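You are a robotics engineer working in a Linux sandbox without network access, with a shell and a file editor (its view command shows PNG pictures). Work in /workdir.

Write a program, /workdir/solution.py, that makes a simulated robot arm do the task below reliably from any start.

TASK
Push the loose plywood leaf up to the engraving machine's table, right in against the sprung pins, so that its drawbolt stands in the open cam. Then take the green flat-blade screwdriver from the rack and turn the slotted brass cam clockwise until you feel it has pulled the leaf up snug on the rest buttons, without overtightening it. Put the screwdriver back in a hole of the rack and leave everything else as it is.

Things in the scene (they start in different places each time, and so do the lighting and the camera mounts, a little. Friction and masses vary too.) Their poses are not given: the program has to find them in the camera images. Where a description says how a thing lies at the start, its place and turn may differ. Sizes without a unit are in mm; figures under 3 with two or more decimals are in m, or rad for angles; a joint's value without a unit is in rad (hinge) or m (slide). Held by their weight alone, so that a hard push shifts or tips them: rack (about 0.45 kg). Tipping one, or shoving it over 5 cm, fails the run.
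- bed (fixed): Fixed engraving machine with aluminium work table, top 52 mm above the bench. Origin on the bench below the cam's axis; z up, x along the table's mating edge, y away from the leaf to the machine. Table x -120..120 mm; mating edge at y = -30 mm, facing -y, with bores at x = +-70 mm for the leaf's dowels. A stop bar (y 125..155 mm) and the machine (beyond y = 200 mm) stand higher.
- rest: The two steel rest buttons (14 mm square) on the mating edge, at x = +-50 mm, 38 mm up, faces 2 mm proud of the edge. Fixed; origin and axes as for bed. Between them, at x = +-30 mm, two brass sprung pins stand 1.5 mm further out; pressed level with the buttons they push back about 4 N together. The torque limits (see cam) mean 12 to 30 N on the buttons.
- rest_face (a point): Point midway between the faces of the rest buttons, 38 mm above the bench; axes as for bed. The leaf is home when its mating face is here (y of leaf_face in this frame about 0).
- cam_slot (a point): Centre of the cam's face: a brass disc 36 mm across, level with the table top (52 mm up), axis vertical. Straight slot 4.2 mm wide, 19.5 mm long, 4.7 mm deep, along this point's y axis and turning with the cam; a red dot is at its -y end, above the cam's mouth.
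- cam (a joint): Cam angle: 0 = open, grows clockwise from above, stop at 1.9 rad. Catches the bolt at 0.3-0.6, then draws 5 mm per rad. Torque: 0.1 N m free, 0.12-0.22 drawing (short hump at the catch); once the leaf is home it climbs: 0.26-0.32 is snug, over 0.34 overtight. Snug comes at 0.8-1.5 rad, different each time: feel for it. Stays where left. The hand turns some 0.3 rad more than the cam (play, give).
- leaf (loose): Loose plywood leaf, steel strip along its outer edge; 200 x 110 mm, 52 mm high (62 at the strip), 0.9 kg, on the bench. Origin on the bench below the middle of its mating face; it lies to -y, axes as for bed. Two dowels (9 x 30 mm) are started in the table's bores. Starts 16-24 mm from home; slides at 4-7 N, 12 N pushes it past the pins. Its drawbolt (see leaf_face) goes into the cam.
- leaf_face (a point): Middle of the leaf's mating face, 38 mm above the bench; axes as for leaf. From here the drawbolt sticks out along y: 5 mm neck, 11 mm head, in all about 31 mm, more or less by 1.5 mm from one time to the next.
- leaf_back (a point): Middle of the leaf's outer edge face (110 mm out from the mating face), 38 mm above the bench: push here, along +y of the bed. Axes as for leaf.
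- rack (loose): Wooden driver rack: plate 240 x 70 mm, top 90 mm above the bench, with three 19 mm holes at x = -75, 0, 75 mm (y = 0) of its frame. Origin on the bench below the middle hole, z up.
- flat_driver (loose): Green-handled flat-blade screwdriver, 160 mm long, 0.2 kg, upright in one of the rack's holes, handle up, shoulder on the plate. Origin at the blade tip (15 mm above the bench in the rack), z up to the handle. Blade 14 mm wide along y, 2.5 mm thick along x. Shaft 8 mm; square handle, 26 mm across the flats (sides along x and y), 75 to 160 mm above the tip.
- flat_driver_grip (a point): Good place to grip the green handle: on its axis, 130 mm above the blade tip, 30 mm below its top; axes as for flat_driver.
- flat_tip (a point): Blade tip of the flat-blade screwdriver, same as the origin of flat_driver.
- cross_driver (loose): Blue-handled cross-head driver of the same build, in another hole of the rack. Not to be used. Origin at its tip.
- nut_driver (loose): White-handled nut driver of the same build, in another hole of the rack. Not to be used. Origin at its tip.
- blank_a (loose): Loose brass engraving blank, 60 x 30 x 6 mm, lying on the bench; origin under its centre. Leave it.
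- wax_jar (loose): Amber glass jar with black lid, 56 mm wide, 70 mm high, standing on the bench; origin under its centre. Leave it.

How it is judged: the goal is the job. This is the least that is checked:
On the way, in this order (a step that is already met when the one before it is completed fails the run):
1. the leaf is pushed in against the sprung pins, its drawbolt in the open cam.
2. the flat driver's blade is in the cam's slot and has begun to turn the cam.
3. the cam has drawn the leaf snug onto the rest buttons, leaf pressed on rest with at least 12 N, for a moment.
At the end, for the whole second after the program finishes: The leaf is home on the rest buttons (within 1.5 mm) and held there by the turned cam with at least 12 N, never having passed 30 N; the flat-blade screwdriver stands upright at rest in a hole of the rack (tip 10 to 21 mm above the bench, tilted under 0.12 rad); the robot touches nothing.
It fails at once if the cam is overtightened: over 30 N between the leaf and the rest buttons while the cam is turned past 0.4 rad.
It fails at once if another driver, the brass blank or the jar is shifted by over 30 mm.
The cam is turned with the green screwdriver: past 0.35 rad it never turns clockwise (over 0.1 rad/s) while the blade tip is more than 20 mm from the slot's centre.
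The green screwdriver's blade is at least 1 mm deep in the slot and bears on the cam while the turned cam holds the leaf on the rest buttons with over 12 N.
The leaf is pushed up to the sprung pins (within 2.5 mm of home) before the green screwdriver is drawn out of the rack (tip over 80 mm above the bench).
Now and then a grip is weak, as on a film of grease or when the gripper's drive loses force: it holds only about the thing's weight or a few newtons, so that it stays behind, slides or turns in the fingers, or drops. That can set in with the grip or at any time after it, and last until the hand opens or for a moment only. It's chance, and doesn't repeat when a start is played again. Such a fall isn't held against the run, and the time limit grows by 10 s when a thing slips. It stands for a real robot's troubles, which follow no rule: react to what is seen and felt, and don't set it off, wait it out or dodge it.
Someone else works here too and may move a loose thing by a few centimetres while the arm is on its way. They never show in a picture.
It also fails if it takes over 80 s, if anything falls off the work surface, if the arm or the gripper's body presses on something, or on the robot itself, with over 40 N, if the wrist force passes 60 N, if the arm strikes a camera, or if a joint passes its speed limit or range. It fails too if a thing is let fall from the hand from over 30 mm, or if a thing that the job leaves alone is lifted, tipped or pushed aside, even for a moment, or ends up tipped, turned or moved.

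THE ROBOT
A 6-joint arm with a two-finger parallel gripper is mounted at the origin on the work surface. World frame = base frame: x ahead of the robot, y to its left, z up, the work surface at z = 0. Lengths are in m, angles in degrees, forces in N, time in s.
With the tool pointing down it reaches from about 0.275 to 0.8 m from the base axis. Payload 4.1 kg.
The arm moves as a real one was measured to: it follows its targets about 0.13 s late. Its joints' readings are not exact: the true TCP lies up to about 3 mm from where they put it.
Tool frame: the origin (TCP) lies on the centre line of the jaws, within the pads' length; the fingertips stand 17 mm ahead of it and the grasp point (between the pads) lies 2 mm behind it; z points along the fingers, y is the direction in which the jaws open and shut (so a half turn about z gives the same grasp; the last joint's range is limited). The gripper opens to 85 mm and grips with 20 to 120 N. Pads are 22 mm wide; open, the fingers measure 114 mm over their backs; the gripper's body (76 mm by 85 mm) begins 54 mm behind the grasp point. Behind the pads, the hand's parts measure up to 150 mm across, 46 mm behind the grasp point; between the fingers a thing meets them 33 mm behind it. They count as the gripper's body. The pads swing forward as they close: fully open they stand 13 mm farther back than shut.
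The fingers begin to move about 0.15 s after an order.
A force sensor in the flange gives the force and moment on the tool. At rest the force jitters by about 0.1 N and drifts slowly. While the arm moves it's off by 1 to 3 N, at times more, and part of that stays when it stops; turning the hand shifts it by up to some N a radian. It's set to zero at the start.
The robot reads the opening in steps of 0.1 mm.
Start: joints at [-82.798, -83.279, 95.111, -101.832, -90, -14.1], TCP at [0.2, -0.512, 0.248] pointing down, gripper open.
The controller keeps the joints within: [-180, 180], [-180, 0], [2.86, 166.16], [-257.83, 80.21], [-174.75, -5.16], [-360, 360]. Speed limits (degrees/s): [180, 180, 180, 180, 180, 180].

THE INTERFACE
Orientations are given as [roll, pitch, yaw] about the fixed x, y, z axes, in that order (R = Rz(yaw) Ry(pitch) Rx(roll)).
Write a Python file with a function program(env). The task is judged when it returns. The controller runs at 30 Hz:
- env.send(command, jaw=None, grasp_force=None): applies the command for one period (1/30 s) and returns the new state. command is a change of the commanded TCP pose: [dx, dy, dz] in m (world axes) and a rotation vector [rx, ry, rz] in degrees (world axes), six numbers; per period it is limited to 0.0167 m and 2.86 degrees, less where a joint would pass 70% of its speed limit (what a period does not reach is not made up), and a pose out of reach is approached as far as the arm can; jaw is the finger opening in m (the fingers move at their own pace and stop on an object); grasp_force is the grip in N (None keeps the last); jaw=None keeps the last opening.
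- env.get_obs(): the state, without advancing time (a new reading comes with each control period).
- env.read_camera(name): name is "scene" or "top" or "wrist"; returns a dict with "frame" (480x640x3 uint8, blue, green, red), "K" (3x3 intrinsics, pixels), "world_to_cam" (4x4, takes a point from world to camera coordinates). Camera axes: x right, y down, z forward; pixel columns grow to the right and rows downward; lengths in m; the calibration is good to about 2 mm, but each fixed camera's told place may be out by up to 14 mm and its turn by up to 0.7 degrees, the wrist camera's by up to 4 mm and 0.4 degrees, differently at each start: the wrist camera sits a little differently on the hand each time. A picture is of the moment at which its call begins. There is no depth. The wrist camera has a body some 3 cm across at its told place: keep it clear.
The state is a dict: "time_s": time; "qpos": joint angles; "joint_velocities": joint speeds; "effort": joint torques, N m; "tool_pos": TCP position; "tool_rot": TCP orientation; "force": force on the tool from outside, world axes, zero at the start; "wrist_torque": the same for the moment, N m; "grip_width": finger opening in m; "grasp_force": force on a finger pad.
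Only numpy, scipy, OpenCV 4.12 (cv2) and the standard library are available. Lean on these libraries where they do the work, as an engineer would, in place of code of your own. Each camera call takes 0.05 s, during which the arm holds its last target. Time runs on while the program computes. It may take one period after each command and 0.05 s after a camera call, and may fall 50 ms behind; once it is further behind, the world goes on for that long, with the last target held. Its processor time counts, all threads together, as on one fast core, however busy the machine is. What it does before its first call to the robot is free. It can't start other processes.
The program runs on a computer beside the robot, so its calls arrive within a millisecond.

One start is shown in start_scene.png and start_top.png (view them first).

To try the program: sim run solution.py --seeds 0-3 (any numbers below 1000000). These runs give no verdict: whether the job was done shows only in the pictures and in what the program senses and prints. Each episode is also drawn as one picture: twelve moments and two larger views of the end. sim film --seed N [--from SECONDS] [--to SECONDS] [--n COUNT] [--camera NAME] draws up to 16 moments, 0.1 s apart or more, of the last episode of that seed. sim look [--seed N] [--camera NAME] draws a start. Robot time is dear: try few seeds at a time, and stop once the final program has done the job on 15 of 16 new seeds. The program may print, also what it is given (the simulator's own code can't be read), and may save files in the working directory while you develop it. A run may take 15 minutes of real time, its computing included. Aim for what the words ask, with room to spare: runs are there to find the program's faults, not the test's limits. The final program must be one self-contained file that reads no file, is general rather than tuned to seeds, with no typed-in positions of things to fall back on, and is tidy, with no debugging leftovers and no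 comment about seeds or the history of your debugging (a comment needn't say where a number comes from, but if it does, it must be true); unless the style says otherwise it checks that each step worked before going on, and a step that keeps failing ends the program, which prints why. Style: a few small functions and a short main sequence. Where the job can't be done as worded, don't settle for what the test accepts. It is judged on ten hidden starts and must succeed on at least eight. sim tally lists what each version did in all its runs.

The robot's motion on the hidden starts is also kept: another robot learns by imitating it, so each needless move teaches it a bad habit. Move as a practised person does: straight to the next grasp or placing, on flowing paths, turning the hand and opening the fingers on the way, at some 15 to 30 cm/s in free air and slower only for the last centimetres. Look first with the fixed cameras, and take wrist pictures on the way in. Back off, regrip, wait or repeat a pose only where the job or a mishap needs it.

View /workdir/start_scene.png

View /workdir/start_top.png

```bash
cd /workdir; ls -la; sim --help; nproc; python3 -c "import scipy,numpy;print(scipy.__version__,numpy.__version__)"; pip list 2>/dev/null
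```

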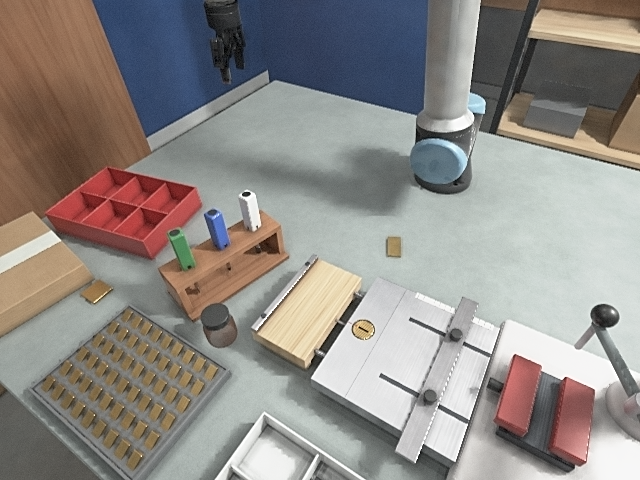

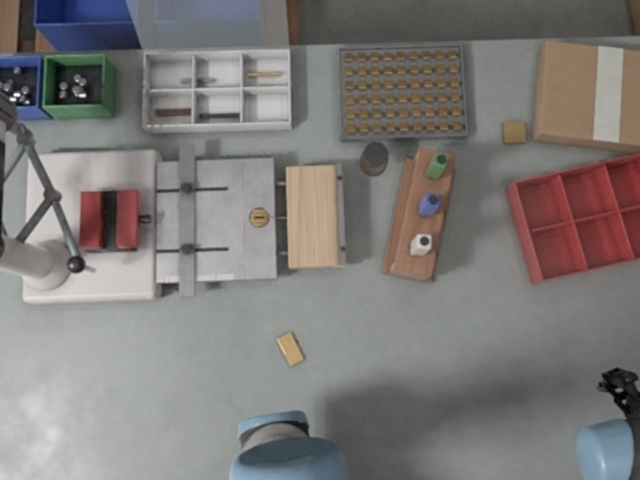

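```text
total 844
drwxr-xr-x  3 agent agent   4096 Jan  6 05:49 .
drwxr-xr-x 23 root  root    4096 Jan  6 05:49 ..
drwxr-xr-x  2 agent agent   4096 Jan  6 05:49 pics
-rw-r--r--  1 agent agent 481775 Jan  1  1970 start_scene.png
-rw-r--r--  1 agent agent 366456 Jan  1  1970 start_top.png
usage: sim [-h] {run,look,film,tally} ...

positional arguments:
  {run,look,film,tally}

options:
  -h, --help            show this help message and exit
4
1.16.1 2.3.5
```

```bash
cd /workdir; for c in run look film tally; do sim $c --help; done; ls pics; for s in 1 2 3; do sim look --seed $s; done; ls -R .
```

```text
usage: sim run [-h] [--seeds SEEDS] [--film] program

positional arguments:
  program

options:
  -h, --help     show this help message and exit
  --seeds SEEDS
  --film
usage: sim look [-h] [--seed SEED] [--camera CAMERA]

options:
  -h, --help       show this help message and exit
  --seed SEED
  --camera CAMERA
usage: sim film [-h] [--seed SEED] [--from START] [--to STOP] [--n N]
                [--camera CAMERA]

options:
  -h, --help       show this help message and exit
  --seed SEED
  --from START
  --to STOP
  --n N
  --camera CAMERA
usage: sim tally [-h] [program]

positional arguments:
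  program

options:
  -h, --help  show this help message and exit
picture: /workdir/pics/look_1.png
picture: /workdir/pics/look_2.png
picture: /workdir/pics/look_3.png
.:
pics
start_scene.png
start_top.png

./pics:
look_1.png
look_2.png
look_3.png
```

View /workdir/pics/look_1.png

View /workdir/pics/look_2.png

View /workdir/pics/look_3.png

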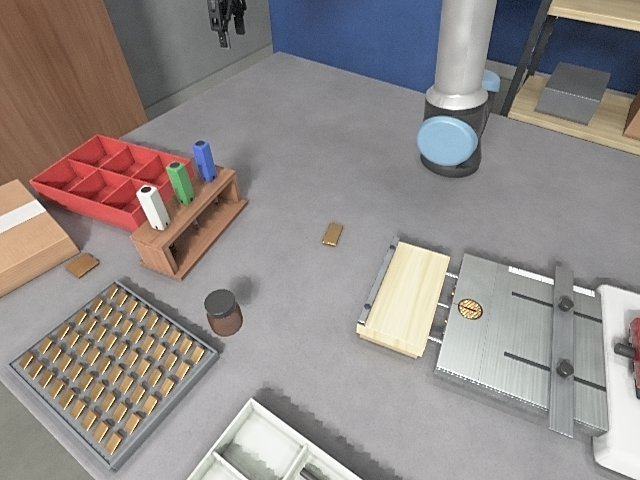

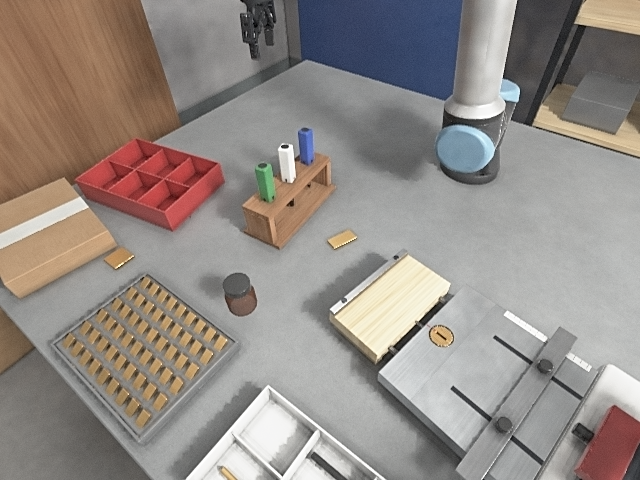

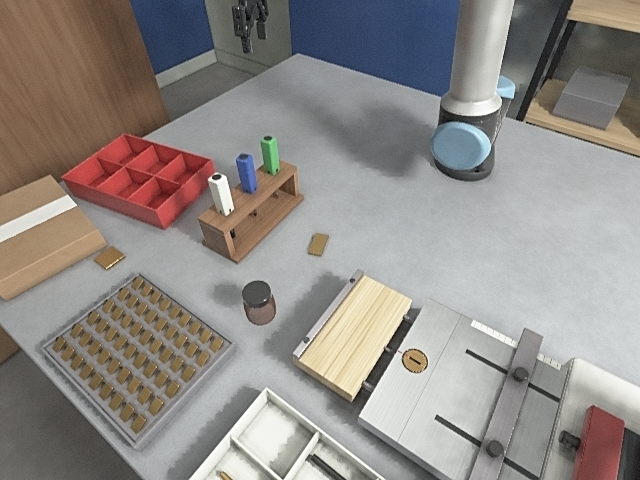

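```bash
cd /workdir; mkdir -p dev data; cat > dev/cap.py <<'E'
import pickle, time, numpy as np
def program(env):
    d={n:env.read_camera(n) for n in ("top","scene","wrist")}
    d['obs']=env.get_obs()
    pickle.dump(d,open(f"/workdir/data/cap_{time.time_ns()}.pkl","wb"))
    np.set_printoptions(precision=4,suppress=True)
    print(d['obs'])
    for n in ("top","scene","wrist"): print(n,d[n]['K'],np.linalg.inv(d[n]['world_to_cam']))
E
time sim run dev/cap.py --seeds 0-1; ls data pics
```

```text
seed 0: ran (1.45 s)
  peaks (forces smoothed over 0.04 s; joint_speed as a share of its limit): {'wrist_N': 0.01, 'joint_speed': 0.0}
  printed:
    {'time_s': 0.15, 'qpos': array([ -82.7981,  -83.2794,   95.1108, -101.8322,  -90.0002,  -14.1003]), 'joint_velocities': array([-0.0338, -0.0007,  0.0634,  0.0925, -0.0497,  0.0365]), 'effort': array([  0.0056, -28.0136, -22.6845,  -2.5162,   0.0025,  -0.0025]), 'tool_pos': array([ 0.1998, -0.5124,  0.2483]), 'tool_rot': array([179.9996,  -0.0008, -68.6979]), 'force': array([-0.034 ,  0.1488, -0.119 ]), 'wrist_torque': array([ 0.002 , -0.0053,  0.002 ]), 'grasp_force': 0.0, 'grip_width': 0.085396}
    top [[621.9701   0.     319.0102]
     [  0.     621.9701 244.8168]
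     [  0.       0.       1.    ]] [[-0.013  -0.9873  0.1583  0.332 ]
     [-0.9999  0.0126 -0.0032 -0.0765]
     [ 0.0012 -0.1583 -0.9874  1.2382]
     [ 0.      0.      0.      1.    ]]
    scene [[384.5368   0.     326.3543]
     [  0.     384.5368 242.1646]
     [  0.       0.       1.    ]] [[-0.5997  0.597  -0.5329  0.8684]
     [ 0.8001  0.4588 -0.3865  0.2064]
     [ 0.0138 -0.6581 -0.7528  0.6359]
     [ 0.      0.      0.      1.    ]]
    wrist [[360.7393   0.     315.1236]
     [  0.     360.7393 242.7919]
     [  0.       0.       1.    ]] [[-0.9315 -0.3477 -0.1072  0.2501]
     [-0.3639  0.8896  0.276  -0.5743]
     [-0.0006  0.2961 -0.9552  0.3732]
     [ 0.      0.      0.      1.    ]]
seed 1: ran (1.45 s)
  peaks (forces smoothed over 0.04 s; joint_speed as a share of its limit): {'wrist_N': 0.01, 'joint_speed': 0.0}
  printed:
    {'time_s': 0.15, 'qpos': array([ -82.7981,  -83.2794,   95.1108, -101.8316,  -90.0002,  -14.1003]), 'joint_velocities': array([-0.0797,  0.1594, -0.0826,  0.054 , -0.0642, -0.1455]), 'effort': array([ -0.0024, -28.0168, -22.6836,  -2.5224,   0.0026,  -0.0001]), 'tool_pos': array([ 0.1998, -0.5124,  0.2483]), 'tool_rot': array([179.9997,  -0.0002, -68.6979]), 'force': array([ 0.1474, -0.0272,  0.0101]), 'wrist_torque': array([ 0.0065, -0.0014,  0.0051]), 'grasp_force': 0.0, 'grip_width': 0.085396}
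    top [[621.9701   0.     319.0102]
     [  0.     621.9701 244.8168]
     [  0.       0.       1.    ]] [[-0.0196 -0.9857  0.1676  0.3046]
     [-0.9998  0.0209  0.006  -0.0629]
     [-0.0094 -0.1674 -0.9858  1.2529]
     [ 0.      0.      0.      1.    ]]
    scene [[384.5368   0.     326.3543]
     [  0.     384.5368 242.1646]
     [  0.       0.       1.    ]] [[-0.5535  0.6177 -0.5586  0.8747]
     [ 0.8328  0.4172 -0.3639  0.1873]
     [ 0.0083 -0.6666 -0.7453  0.5899]
     [ 0.      0.      0.      1.    ]]
    wrist [[360.7393   0.     315.1236]
     [  0.     360.7393 242.7919]
     [  0.       0.       1.    ]] [[-0.9315 -0.3477 -0.1072  0.2501]
     [-0.3639  0.8896  0.276  -0.5743]
     [-0.0006  0.2961 -0.9552  0.3732]
     [ 0.      0.      0.      1.    ]]
2 run
data:
cap_1799214621204079345.pkl
cap_1799214622308555525.pkl

pics:
look_1.png
look_2.png
look_3.png

real	0m5.466s
user	0m0.027s
sys	0m0.022s
```

```bash
cd /workdir; time sim run dev/cap.py --seeds 2-11 | grep -c ran; cat > dev/m.py <<'E'
import pickle,glob,cv2,numpy as np
fs=sorted(glob.glob('data/cap_*.pkl'))
ds=[pickle.load(open(f,'rb')) for f in fs]
for k in (0,1):
    im=[d['top']['frame'] for d in ds[6*k:6*k+6]]
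    cv2.imwrite(f'pics/tops{k}.png',np.vstack([np.hstack(im[:3]),np.hstack(im[3:])]))
cv2.imwrite('pics/w.png',np.hstack([d['wrist']['frame'] for d in ds[:2]]))
E
python3 dev/m.py
```

View /workdir/pics/tops0.png

View /workdir/pics/tops1.png

View /workdir/pics/w.png

```text
10

real	0m16.895s
user	0m0.030s
sys	0m0.015s
```

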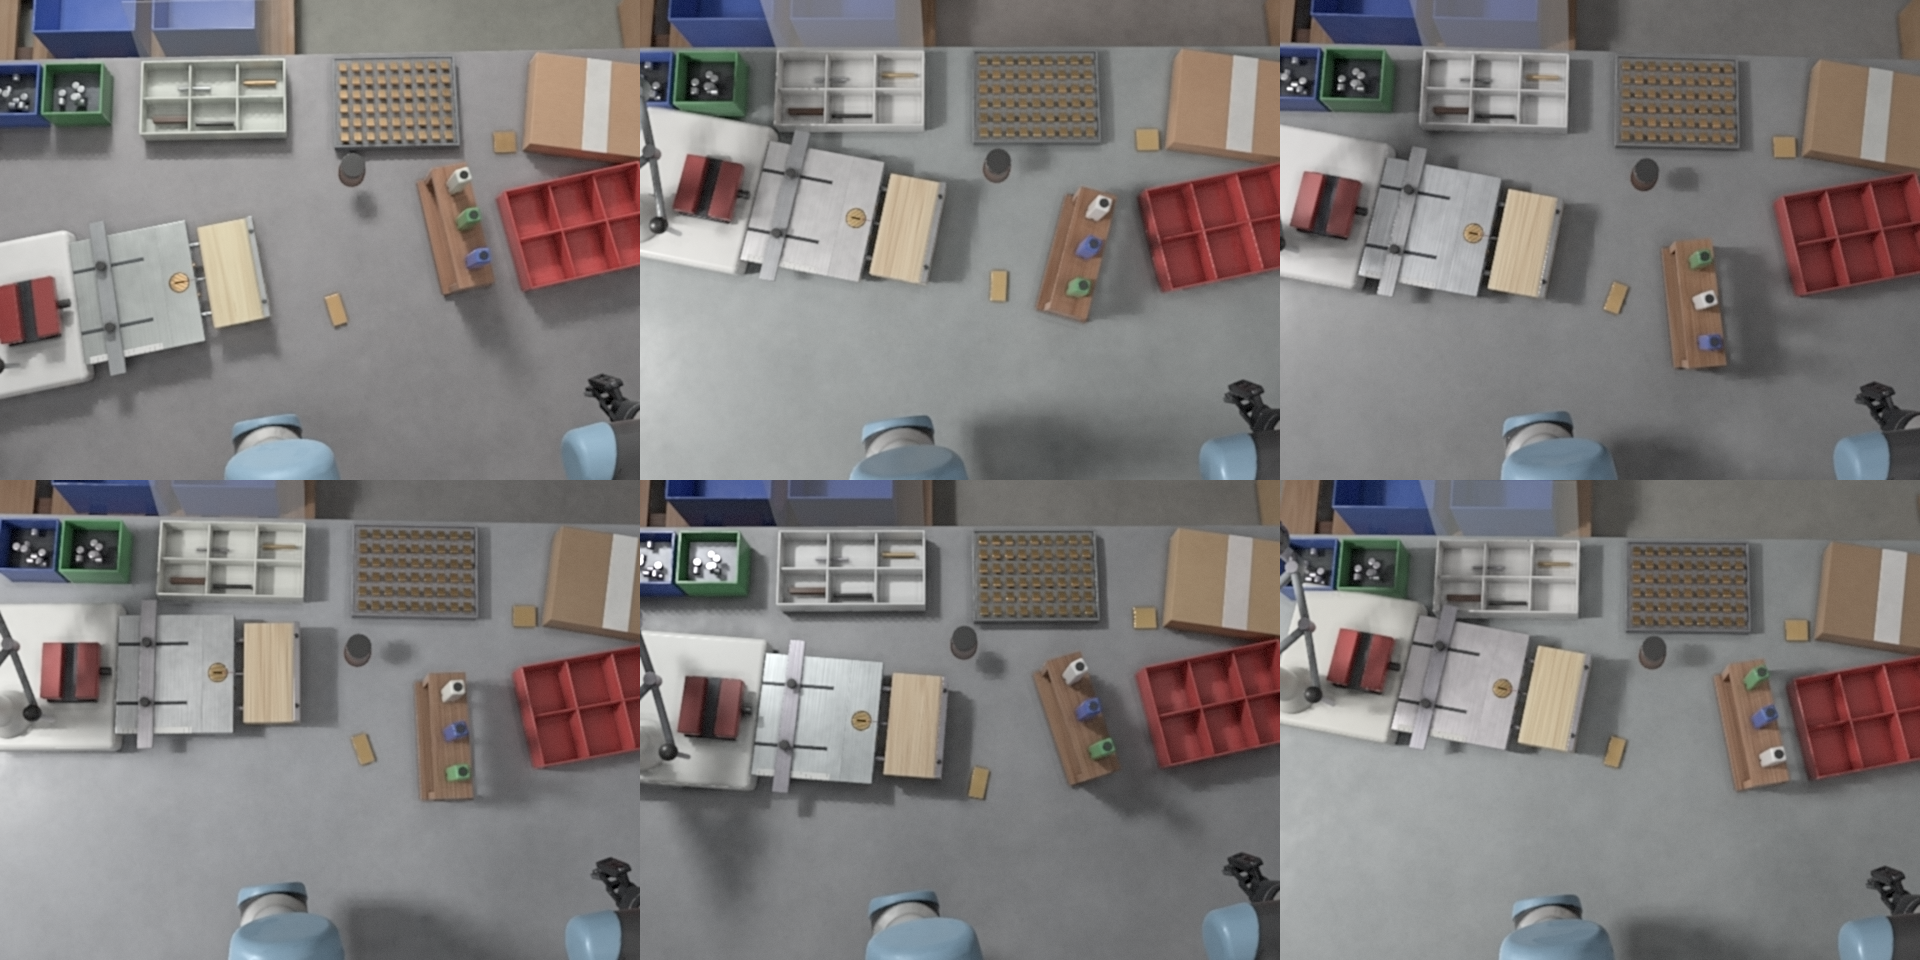

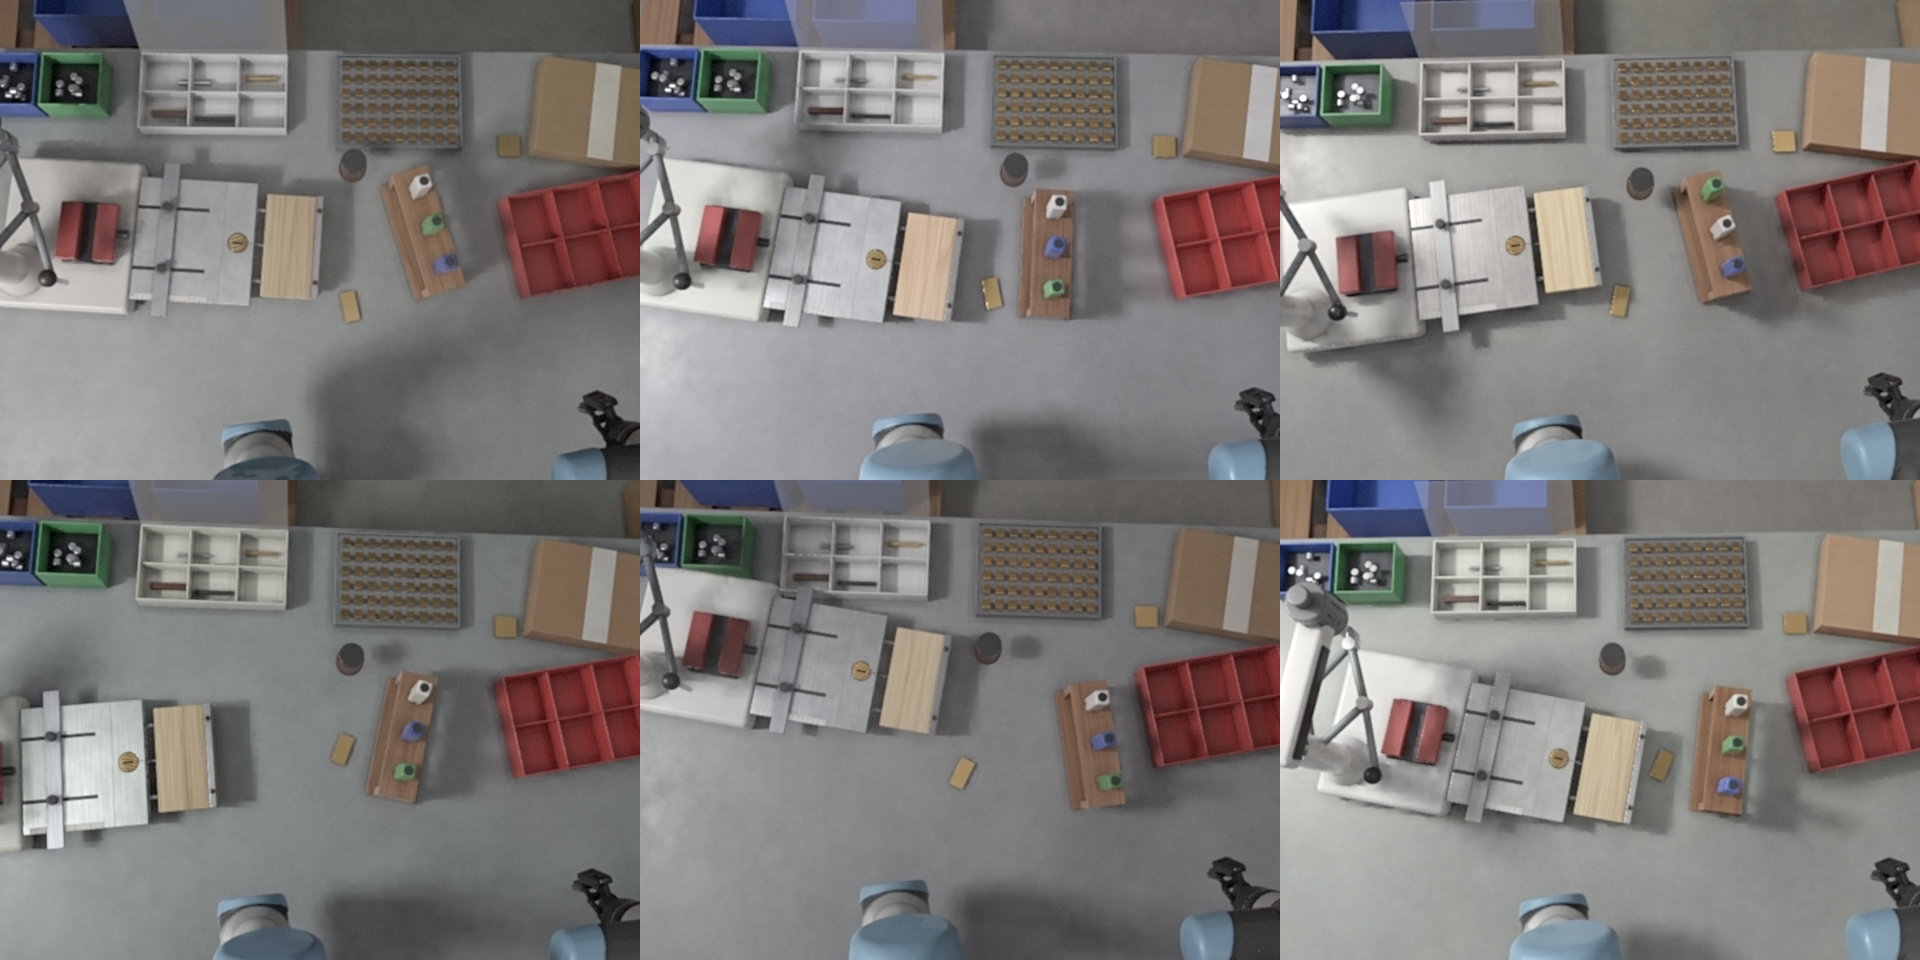

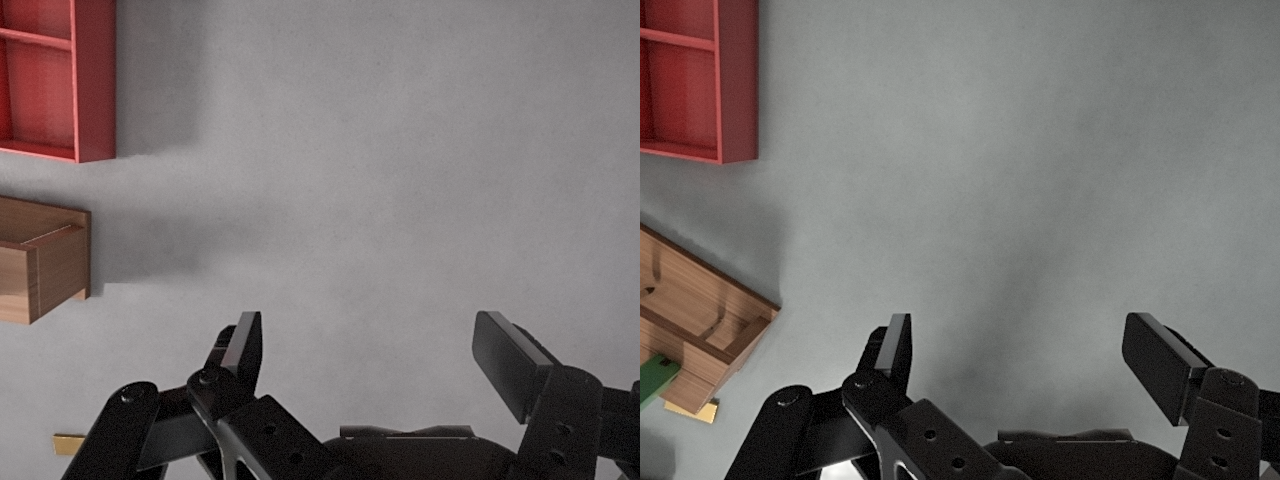

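```bash
cd /workdir; cat > dev/m2.py <<'E'
import pickle,glob,cv2,numpy as np
fs=sorted(glob.glob('data/cap_*.pkl'))
ds=[pickle.load(open(f,'rb')) for f in fs]
def plan(c,z,cx,cy,w,h,res):
    P=c['K']@c['world_to_cam'][:3]
    A=np.array([[0,-res,cx+h/2*res],[-res,0,cy+w/2*res],[0,0,z],[0,0,1]])
    return cv2.warpPerspective(c['frame'],P@A,(w,h),flags=cv2.INTER_CUBIC|cv2.WARP_INVERSE_MAP)
ims=[plan(d['top'],.052,.5,-.08,640,400,.001) for d in ds]
cv2.imwrite('pics/a.png',np.vstack([np.hstack(ims[3*i:3*i+3]) for i in range(4)]))
hs=[cv2.cvtColor(i,cv2.COLOR_BGR2HSV) for i in ims]
def m(h):
    o=np.zeros_like(h)
    o[...,0]=((h[...,0]>=12)&(h[...,0]<=32)&(h[...,1]>35))*np.minimum(255,h[...,1]*2.)
    o[...,1]=((h[...,0]>=45)&(h[...,0]<=85)&(h[...,1]>60))*255
    o[...,2]=((h[...,0]>=4)&(h[...,0]<12)&(h[...,1]>60))*255
    return o
ims=[m(h) for h in hs]
cv2.imwrite('pics/b.png',np.vstack([np.hstack(ims[3*i:3*i+3]) for i in range(4)]))
E
python3 dev/m2.py
```

View /workdir/pics/a.png

View /workdir/pics/b.png

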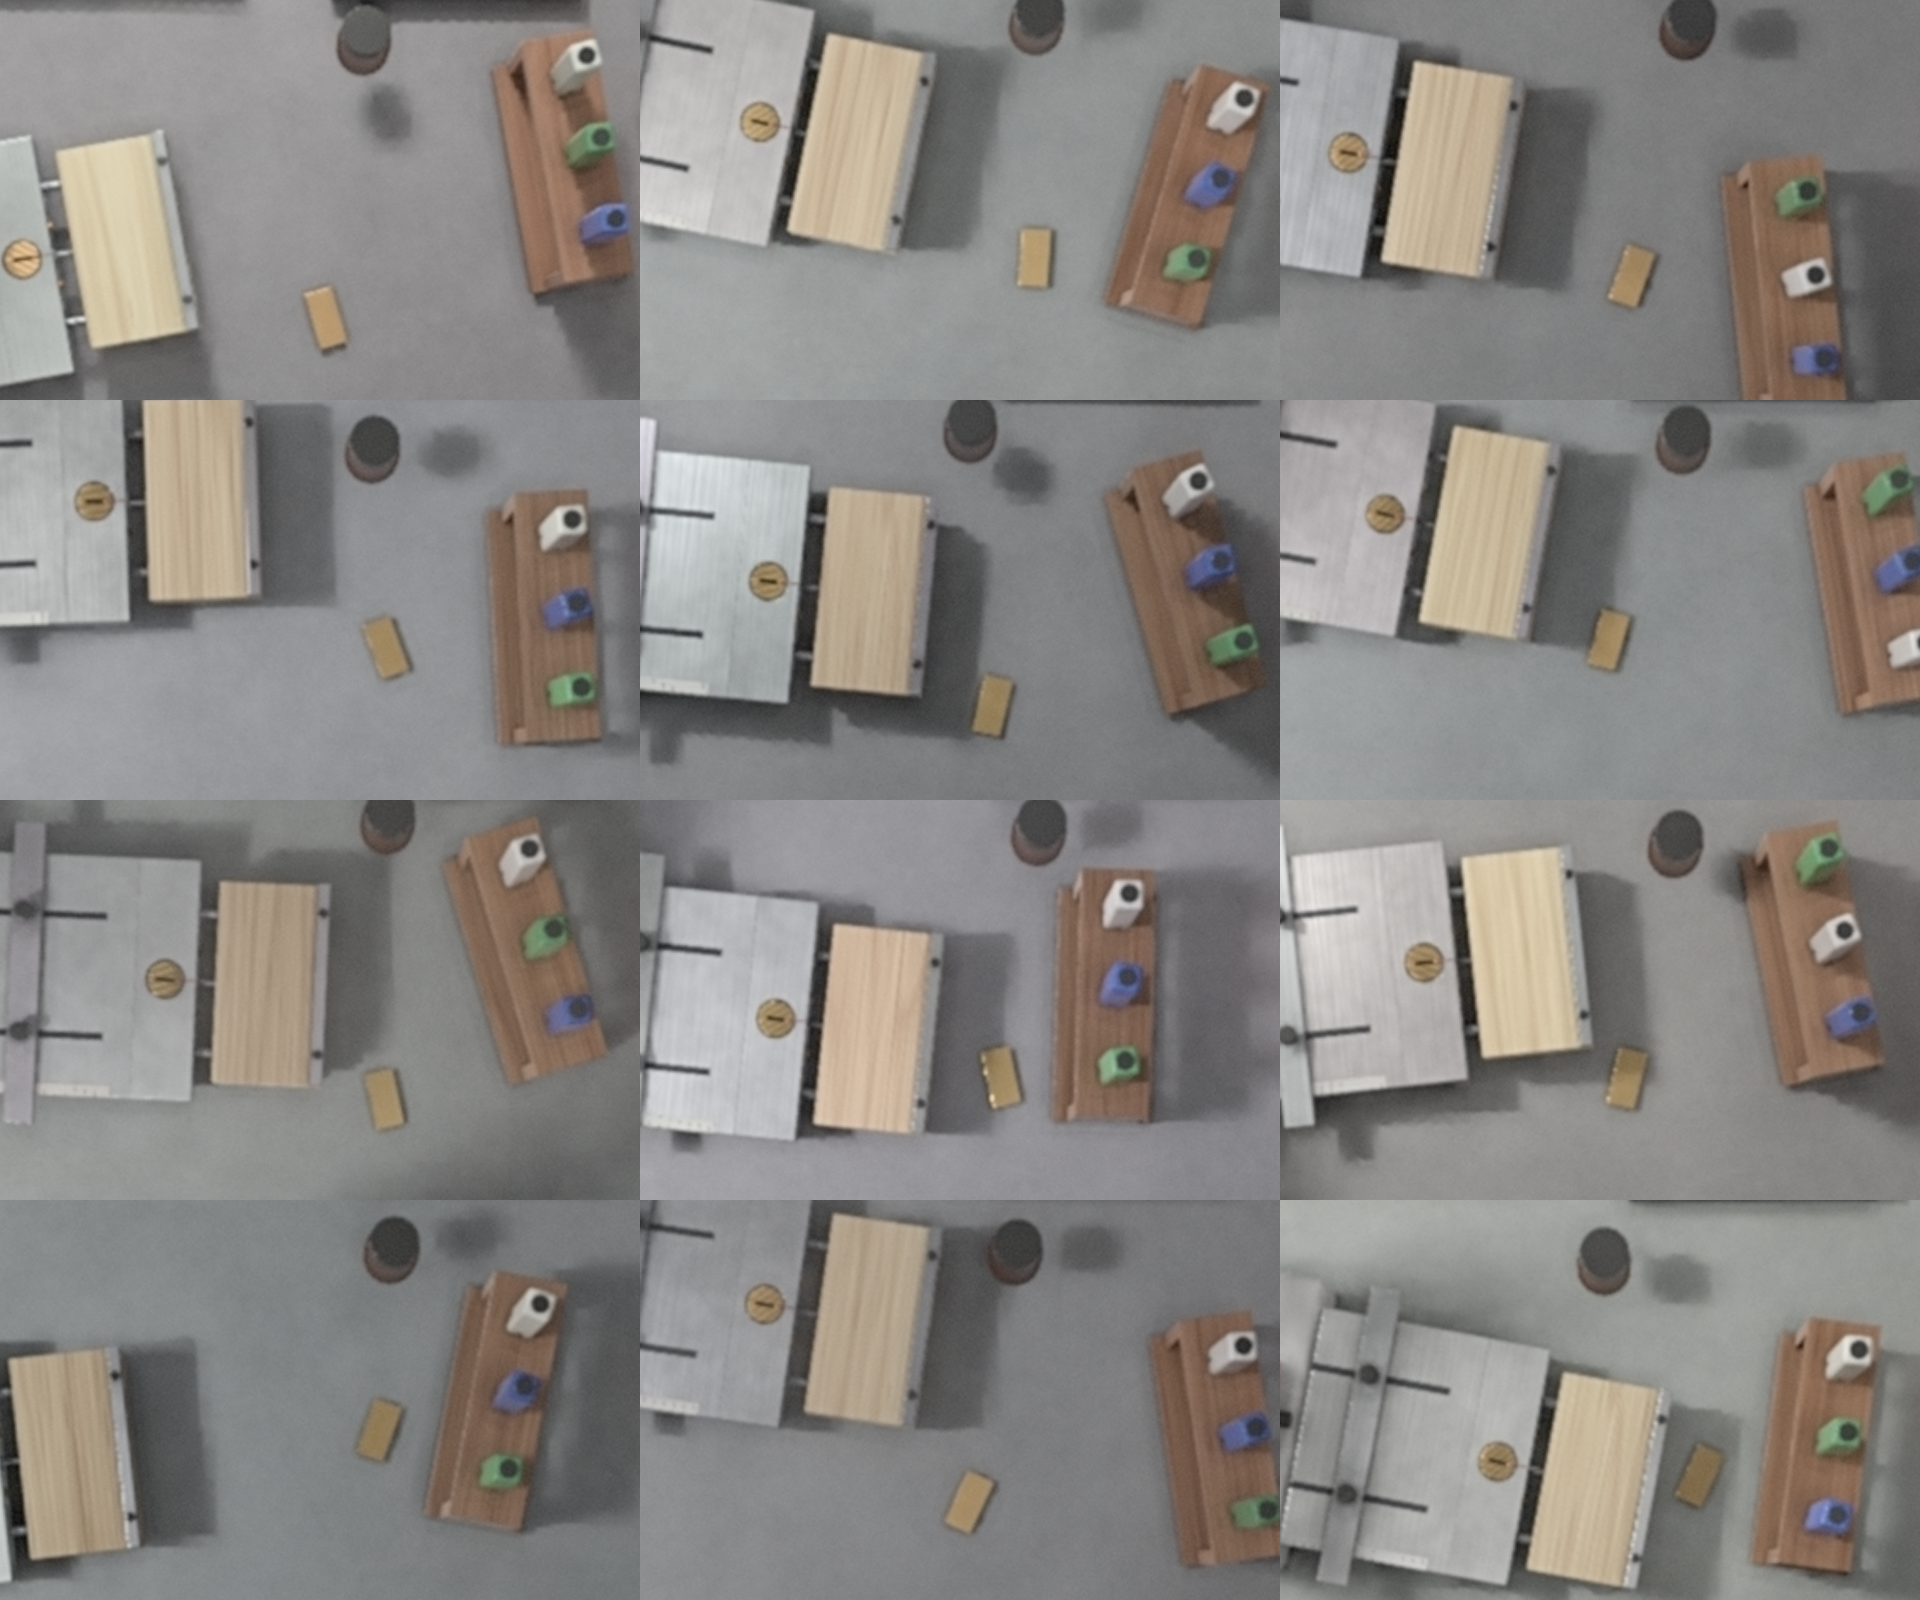

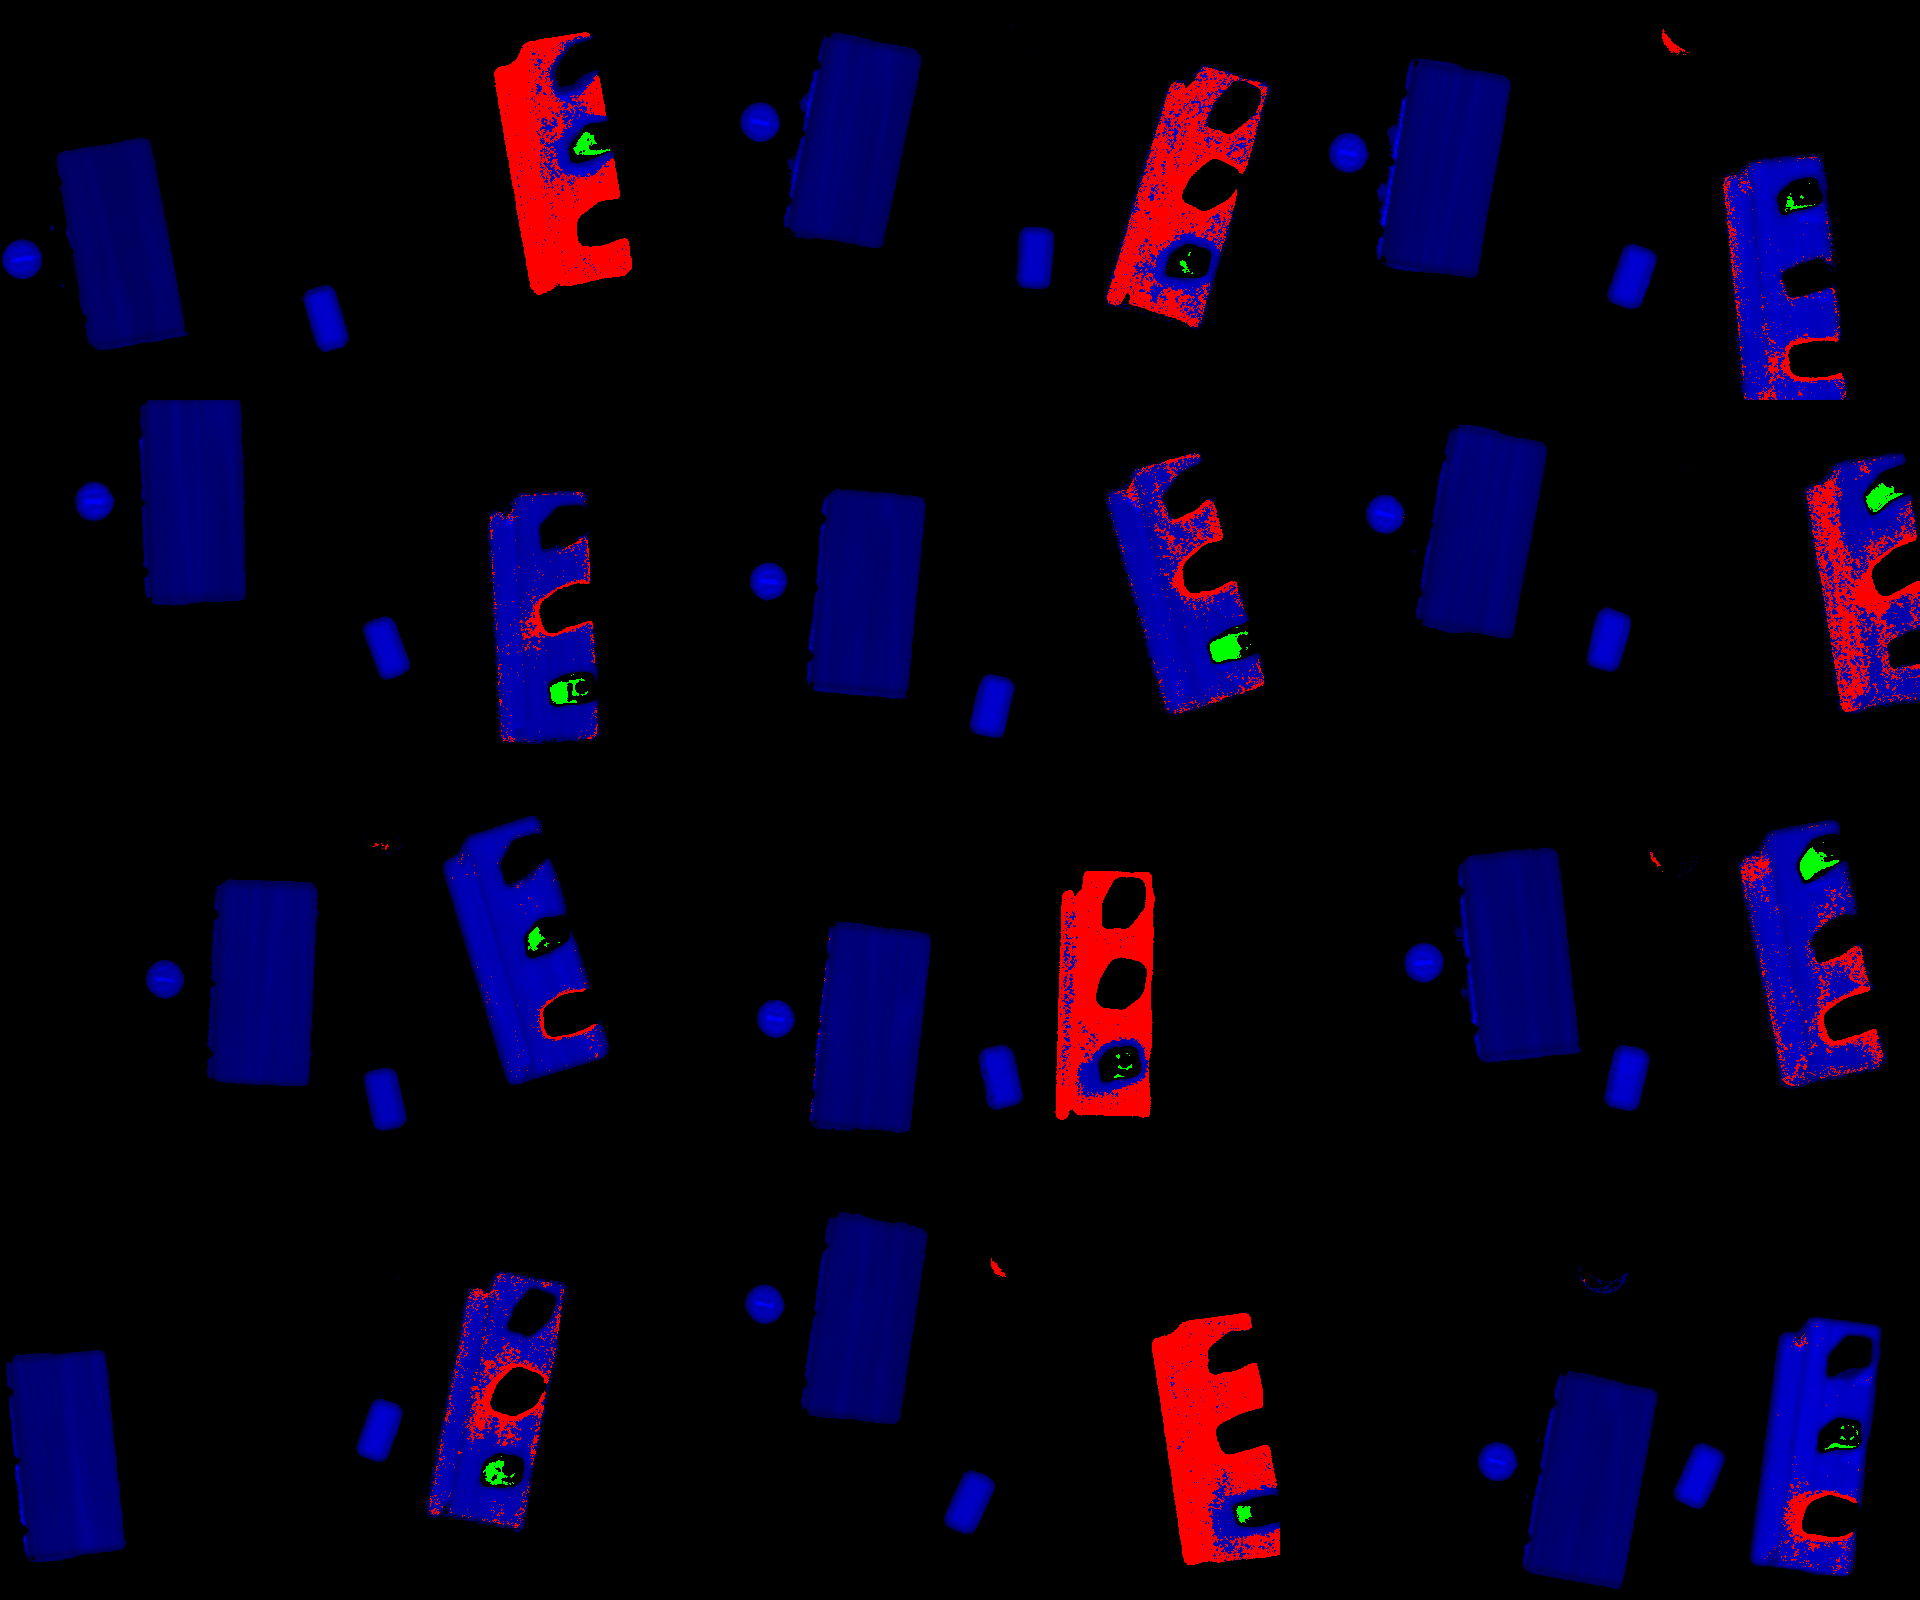

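```bash
cd /workdir; cat > dev/base.py <<'E'
import pickle, time, numpy as np, cv2
from scipy.spatial.transform import Rotation
DT=1/30
def plan(c,z,centre,half,res):
    P=c['K']@c['world_to_cam'][:3]
    n=int(2*half/res)
    A=np.array([[res,0,centre[0]-half],[0,res,centre[1]-half],[0,0,z],[0,0,1]])
    return cv2.warpPerspective(c['frame'],P@A,(n,n),flags=cv2.INTER_LINEAR|cv2.WARP_INVERSE_MAP),A[:2,[0,1,3]]
def rects(mask,A):
    for c in cv2.findContours(mask,cv2.RETR_EXTERNAL,cv2.CHAIN_APPROX_SIMPLE)[0]:
        (u,v),(w,h),a=cv2.minAreaRect(c)
        if w<h: w,h,a=h,w,a+90
        yield A@[u,v,1],w*A[0,0],h*A[0,0],np.radians(a),cv2.contourArea(c)/max(w*h,1)
def coarse(top):
    im,A=plan(top,.052,(.5,0),.6,.002)
    h=cv2.cvtColor(im,cv2.COLOR_BGR2HSV)
    R=list(rects(cv2.inRange(h,(11,35,60),(32,255,255)),A))
    L=[r for r in R if abs(r[1]-.205)<.02 and abs(r[2]-.1)<.015]
    C=[r for r in R if abs(r[1]-.036)<.007 and abs(r[2]-.036)<.007]
    l,c=min(((l,c) for l in L for c in C),key=lambda p:abs(np.linalg.norm(p[0][0]-p[1][0])-.1))
    d=c[0]-l[0]; d/=np.linalg.norm(d)
    im,A=plan(top,.15,(.5,0),.6,.002)
    h=cv2.cvtColor(im,cv2.COLOR_BGR2HSV)
    G=[r for r in rects(cv2.inRange(h,(38,45,40),(85,255,255)),A) if .02<r[1]<.07 and .015<r[2]<.05]
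    return l[0],d,c[0],G[0][0]
class Arm:
    def __init__(s,env):
        s.env=env; s.obs=env.get_obs(); s.pose=np.r_[s.obs['tool_pos'],s.obs['tool_rot'][2]]; s.log=[]; s.pics=[]
    def step(s,p,jaw=None,f=None):
        d=p-s.pose; s.pose=p.copy()
        s.obs=s.env.send([*d[:3],0,0,d[3]],jaw,f); s.log.append(dict(s.obs,cmd=p.copy()))
    def go(s,p,T,jaw=None,f=None,pics=0):
        p=np.array(p,float); a=s.pose.copy(); n=int(T*30)
        for i in range(1,n+1):
            u=i/n; s.step(a+(p-a)*(3*u*u-2*u**3),jaw,f)
            if pics and i%pics==0: s.pic('m')
    def wait(s,T,jaw=None,f=None):
        for i in range(int(T*30)): s.step(s.pose,jaw,f)
    def pic(s,tag,name='wrist'):
        c=s.env.read_camera(name); c['obs']=s.obs; c['tag']=tag; s.pics.append(c); return c
    def save(s,name):
        pickle.dump((s.log,s.pics),open(f"/workdir/data/{name}_{abs(s.pics[0]['world_to_cam'][0,3])*1e5:.0f}.pkl","wb"))
E
cat dev/base.py - > dev/s1.py <<'E'
def program(env):
    a=Arm(env); top=a.pic('top','top'); a.pic('start')
    l,d,c,g=coarse(top); print(l,d,c,g)
    yaw=np.degrees(np.arctan2(d[1],d[0]))
    b=l-d*.1
    a.go([*b,.23,yaw],3.2,pics=16); a.wait(.4); a.pic('hi')
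    a.go([*b,.12,yaw],1,jaw=0); a.wait(.5); a.pic('lo')
    a.go([*b,.23,yaw],1,jaw=.06)
    a.go([*g,.23,90],1.2,pics=12); a.wait(.4); a.pic('g')
    a.go([*g,.20,90],.6); a.wait(.4); a.pic('g2')
    a.go([*c,.2,yaw],2); a.wait(.4); a.pic('c')
    a.go([*c,.2,yaw-110],4); a.wait(.4); a.pic('c2')
    a.save('s1')
E
sim run dev/s1.py --seeds 0-1; cat > dev/show.py <<'E'
import pickle,sys,cv2,numpy as np
log,pics=pickle.load(open(sys.argv[1],'rb'))
ps=[p for p in pics if p['tag']!='top']
if len(sys.argv)>2: ps=[ps[i] for i in eval(sys.argv[2])]
ims=[cv2.putText(p['frame'].copy(),f"{p['tag']} {p['obs']['time_s']:.1f}",(5,20),0,.7,(0,255,255),2) for p in ps]
while len(ims)%3: ims.append(ims[0]*0)
cv2.imwrite('pics/a.png',np.vstack([np.hstack(ims[i:i+3]) for i in range(0,len(ims),3)]))
E
ls data/s1*; python3 dev/show.py $(ls data/s1*|head -1) "range(3,16)"
```

View /workdir/pics/a.png

```text
seed 0: stopped at 0.10 s: the program stopped with an error, or used up its computing time (0.1 s)
  peaks (forces smoothed over 0.04 s; joint_speed as a share of its limit): {'wrist_N': 0.01, 'joint_speed': 0.0}
  printed:
    Traceback (most recent call last):
      File "/workdir/dev/s1.py", line 45, in program
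        l,d,c,g=coarse(top); print(l,d,c,g)
                ~~~~~~^^^^^
      File "/workdir/dev/s1.py", line 15, in coarse
        im,A=plan(top,.052,(.5,0),.6,.002)
             ~~~~^^^^^^^^^^^^^^^^^^^^^^^^^
      File "/workdir/dev/s1.py", line 8, in plan
        return cv2.warpPerspective(c['frame'],P@A,(n,n),flags=cv2.INTER_LINEAR|cv2.WARP_INVERSE_MAP),A[:2,[0,1,3]]
                                                                                                     ~^^^^^^^^^^^^
    IndexError: index 3 is out of bounds for axis 1 with size 3
seed 1: stopped at 0.10 s: the program stopped with an error, or used up its computing time (0.1 s)
  peaks (forces smoothed over 0.04 s; joint_speed as a share of its limit): {'wrist_N': 0.01, 'joint_speed': 0.0}
  printed:
    Traceback (most recent call last):
      File "/workdir/dev/s1.py", line 45, in program
        l,d,c,g=coarse(top); print(l,d,c,g)
                ~~~~~~^^^^^
      File "/workdir/dev/s1.py", line 15, in coarse
        im,A=plan(top,.052,(.5,0),.6,.002)
             ~~~~^^^^^^^^^^^^^^^^^^^^^^^^^
      File "/workdir/dev/s1.py", line 8, in plan
        return cv2.warpPerspective(c['frame'],P@A,(n,n),flags=cv2.INTER_LINEAR|cv2.WARP_INVERSE_MAP),A[:2,[0,1,3]]
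                                                                                                     ~^^^^^^^^^^^^
    IndexError: index 3 is out of bounds for axis 1 with size 3
2 run
ls: cannot access 'data/s1*': No such file or directory
ls: cannot access 'data/s1*': No such file or directory
Traceback (most recent call last):
  File "/workdir/dev/show.py", line 2, in <module>
    log,pics=pickle.load(open(sys.argv[1],'rb'))
                         ~~~~^^^^^^^^^^^^^^^^^^
FileNotFoundError: [Errno 2] No such file or directory: 'range(3,16)'
```

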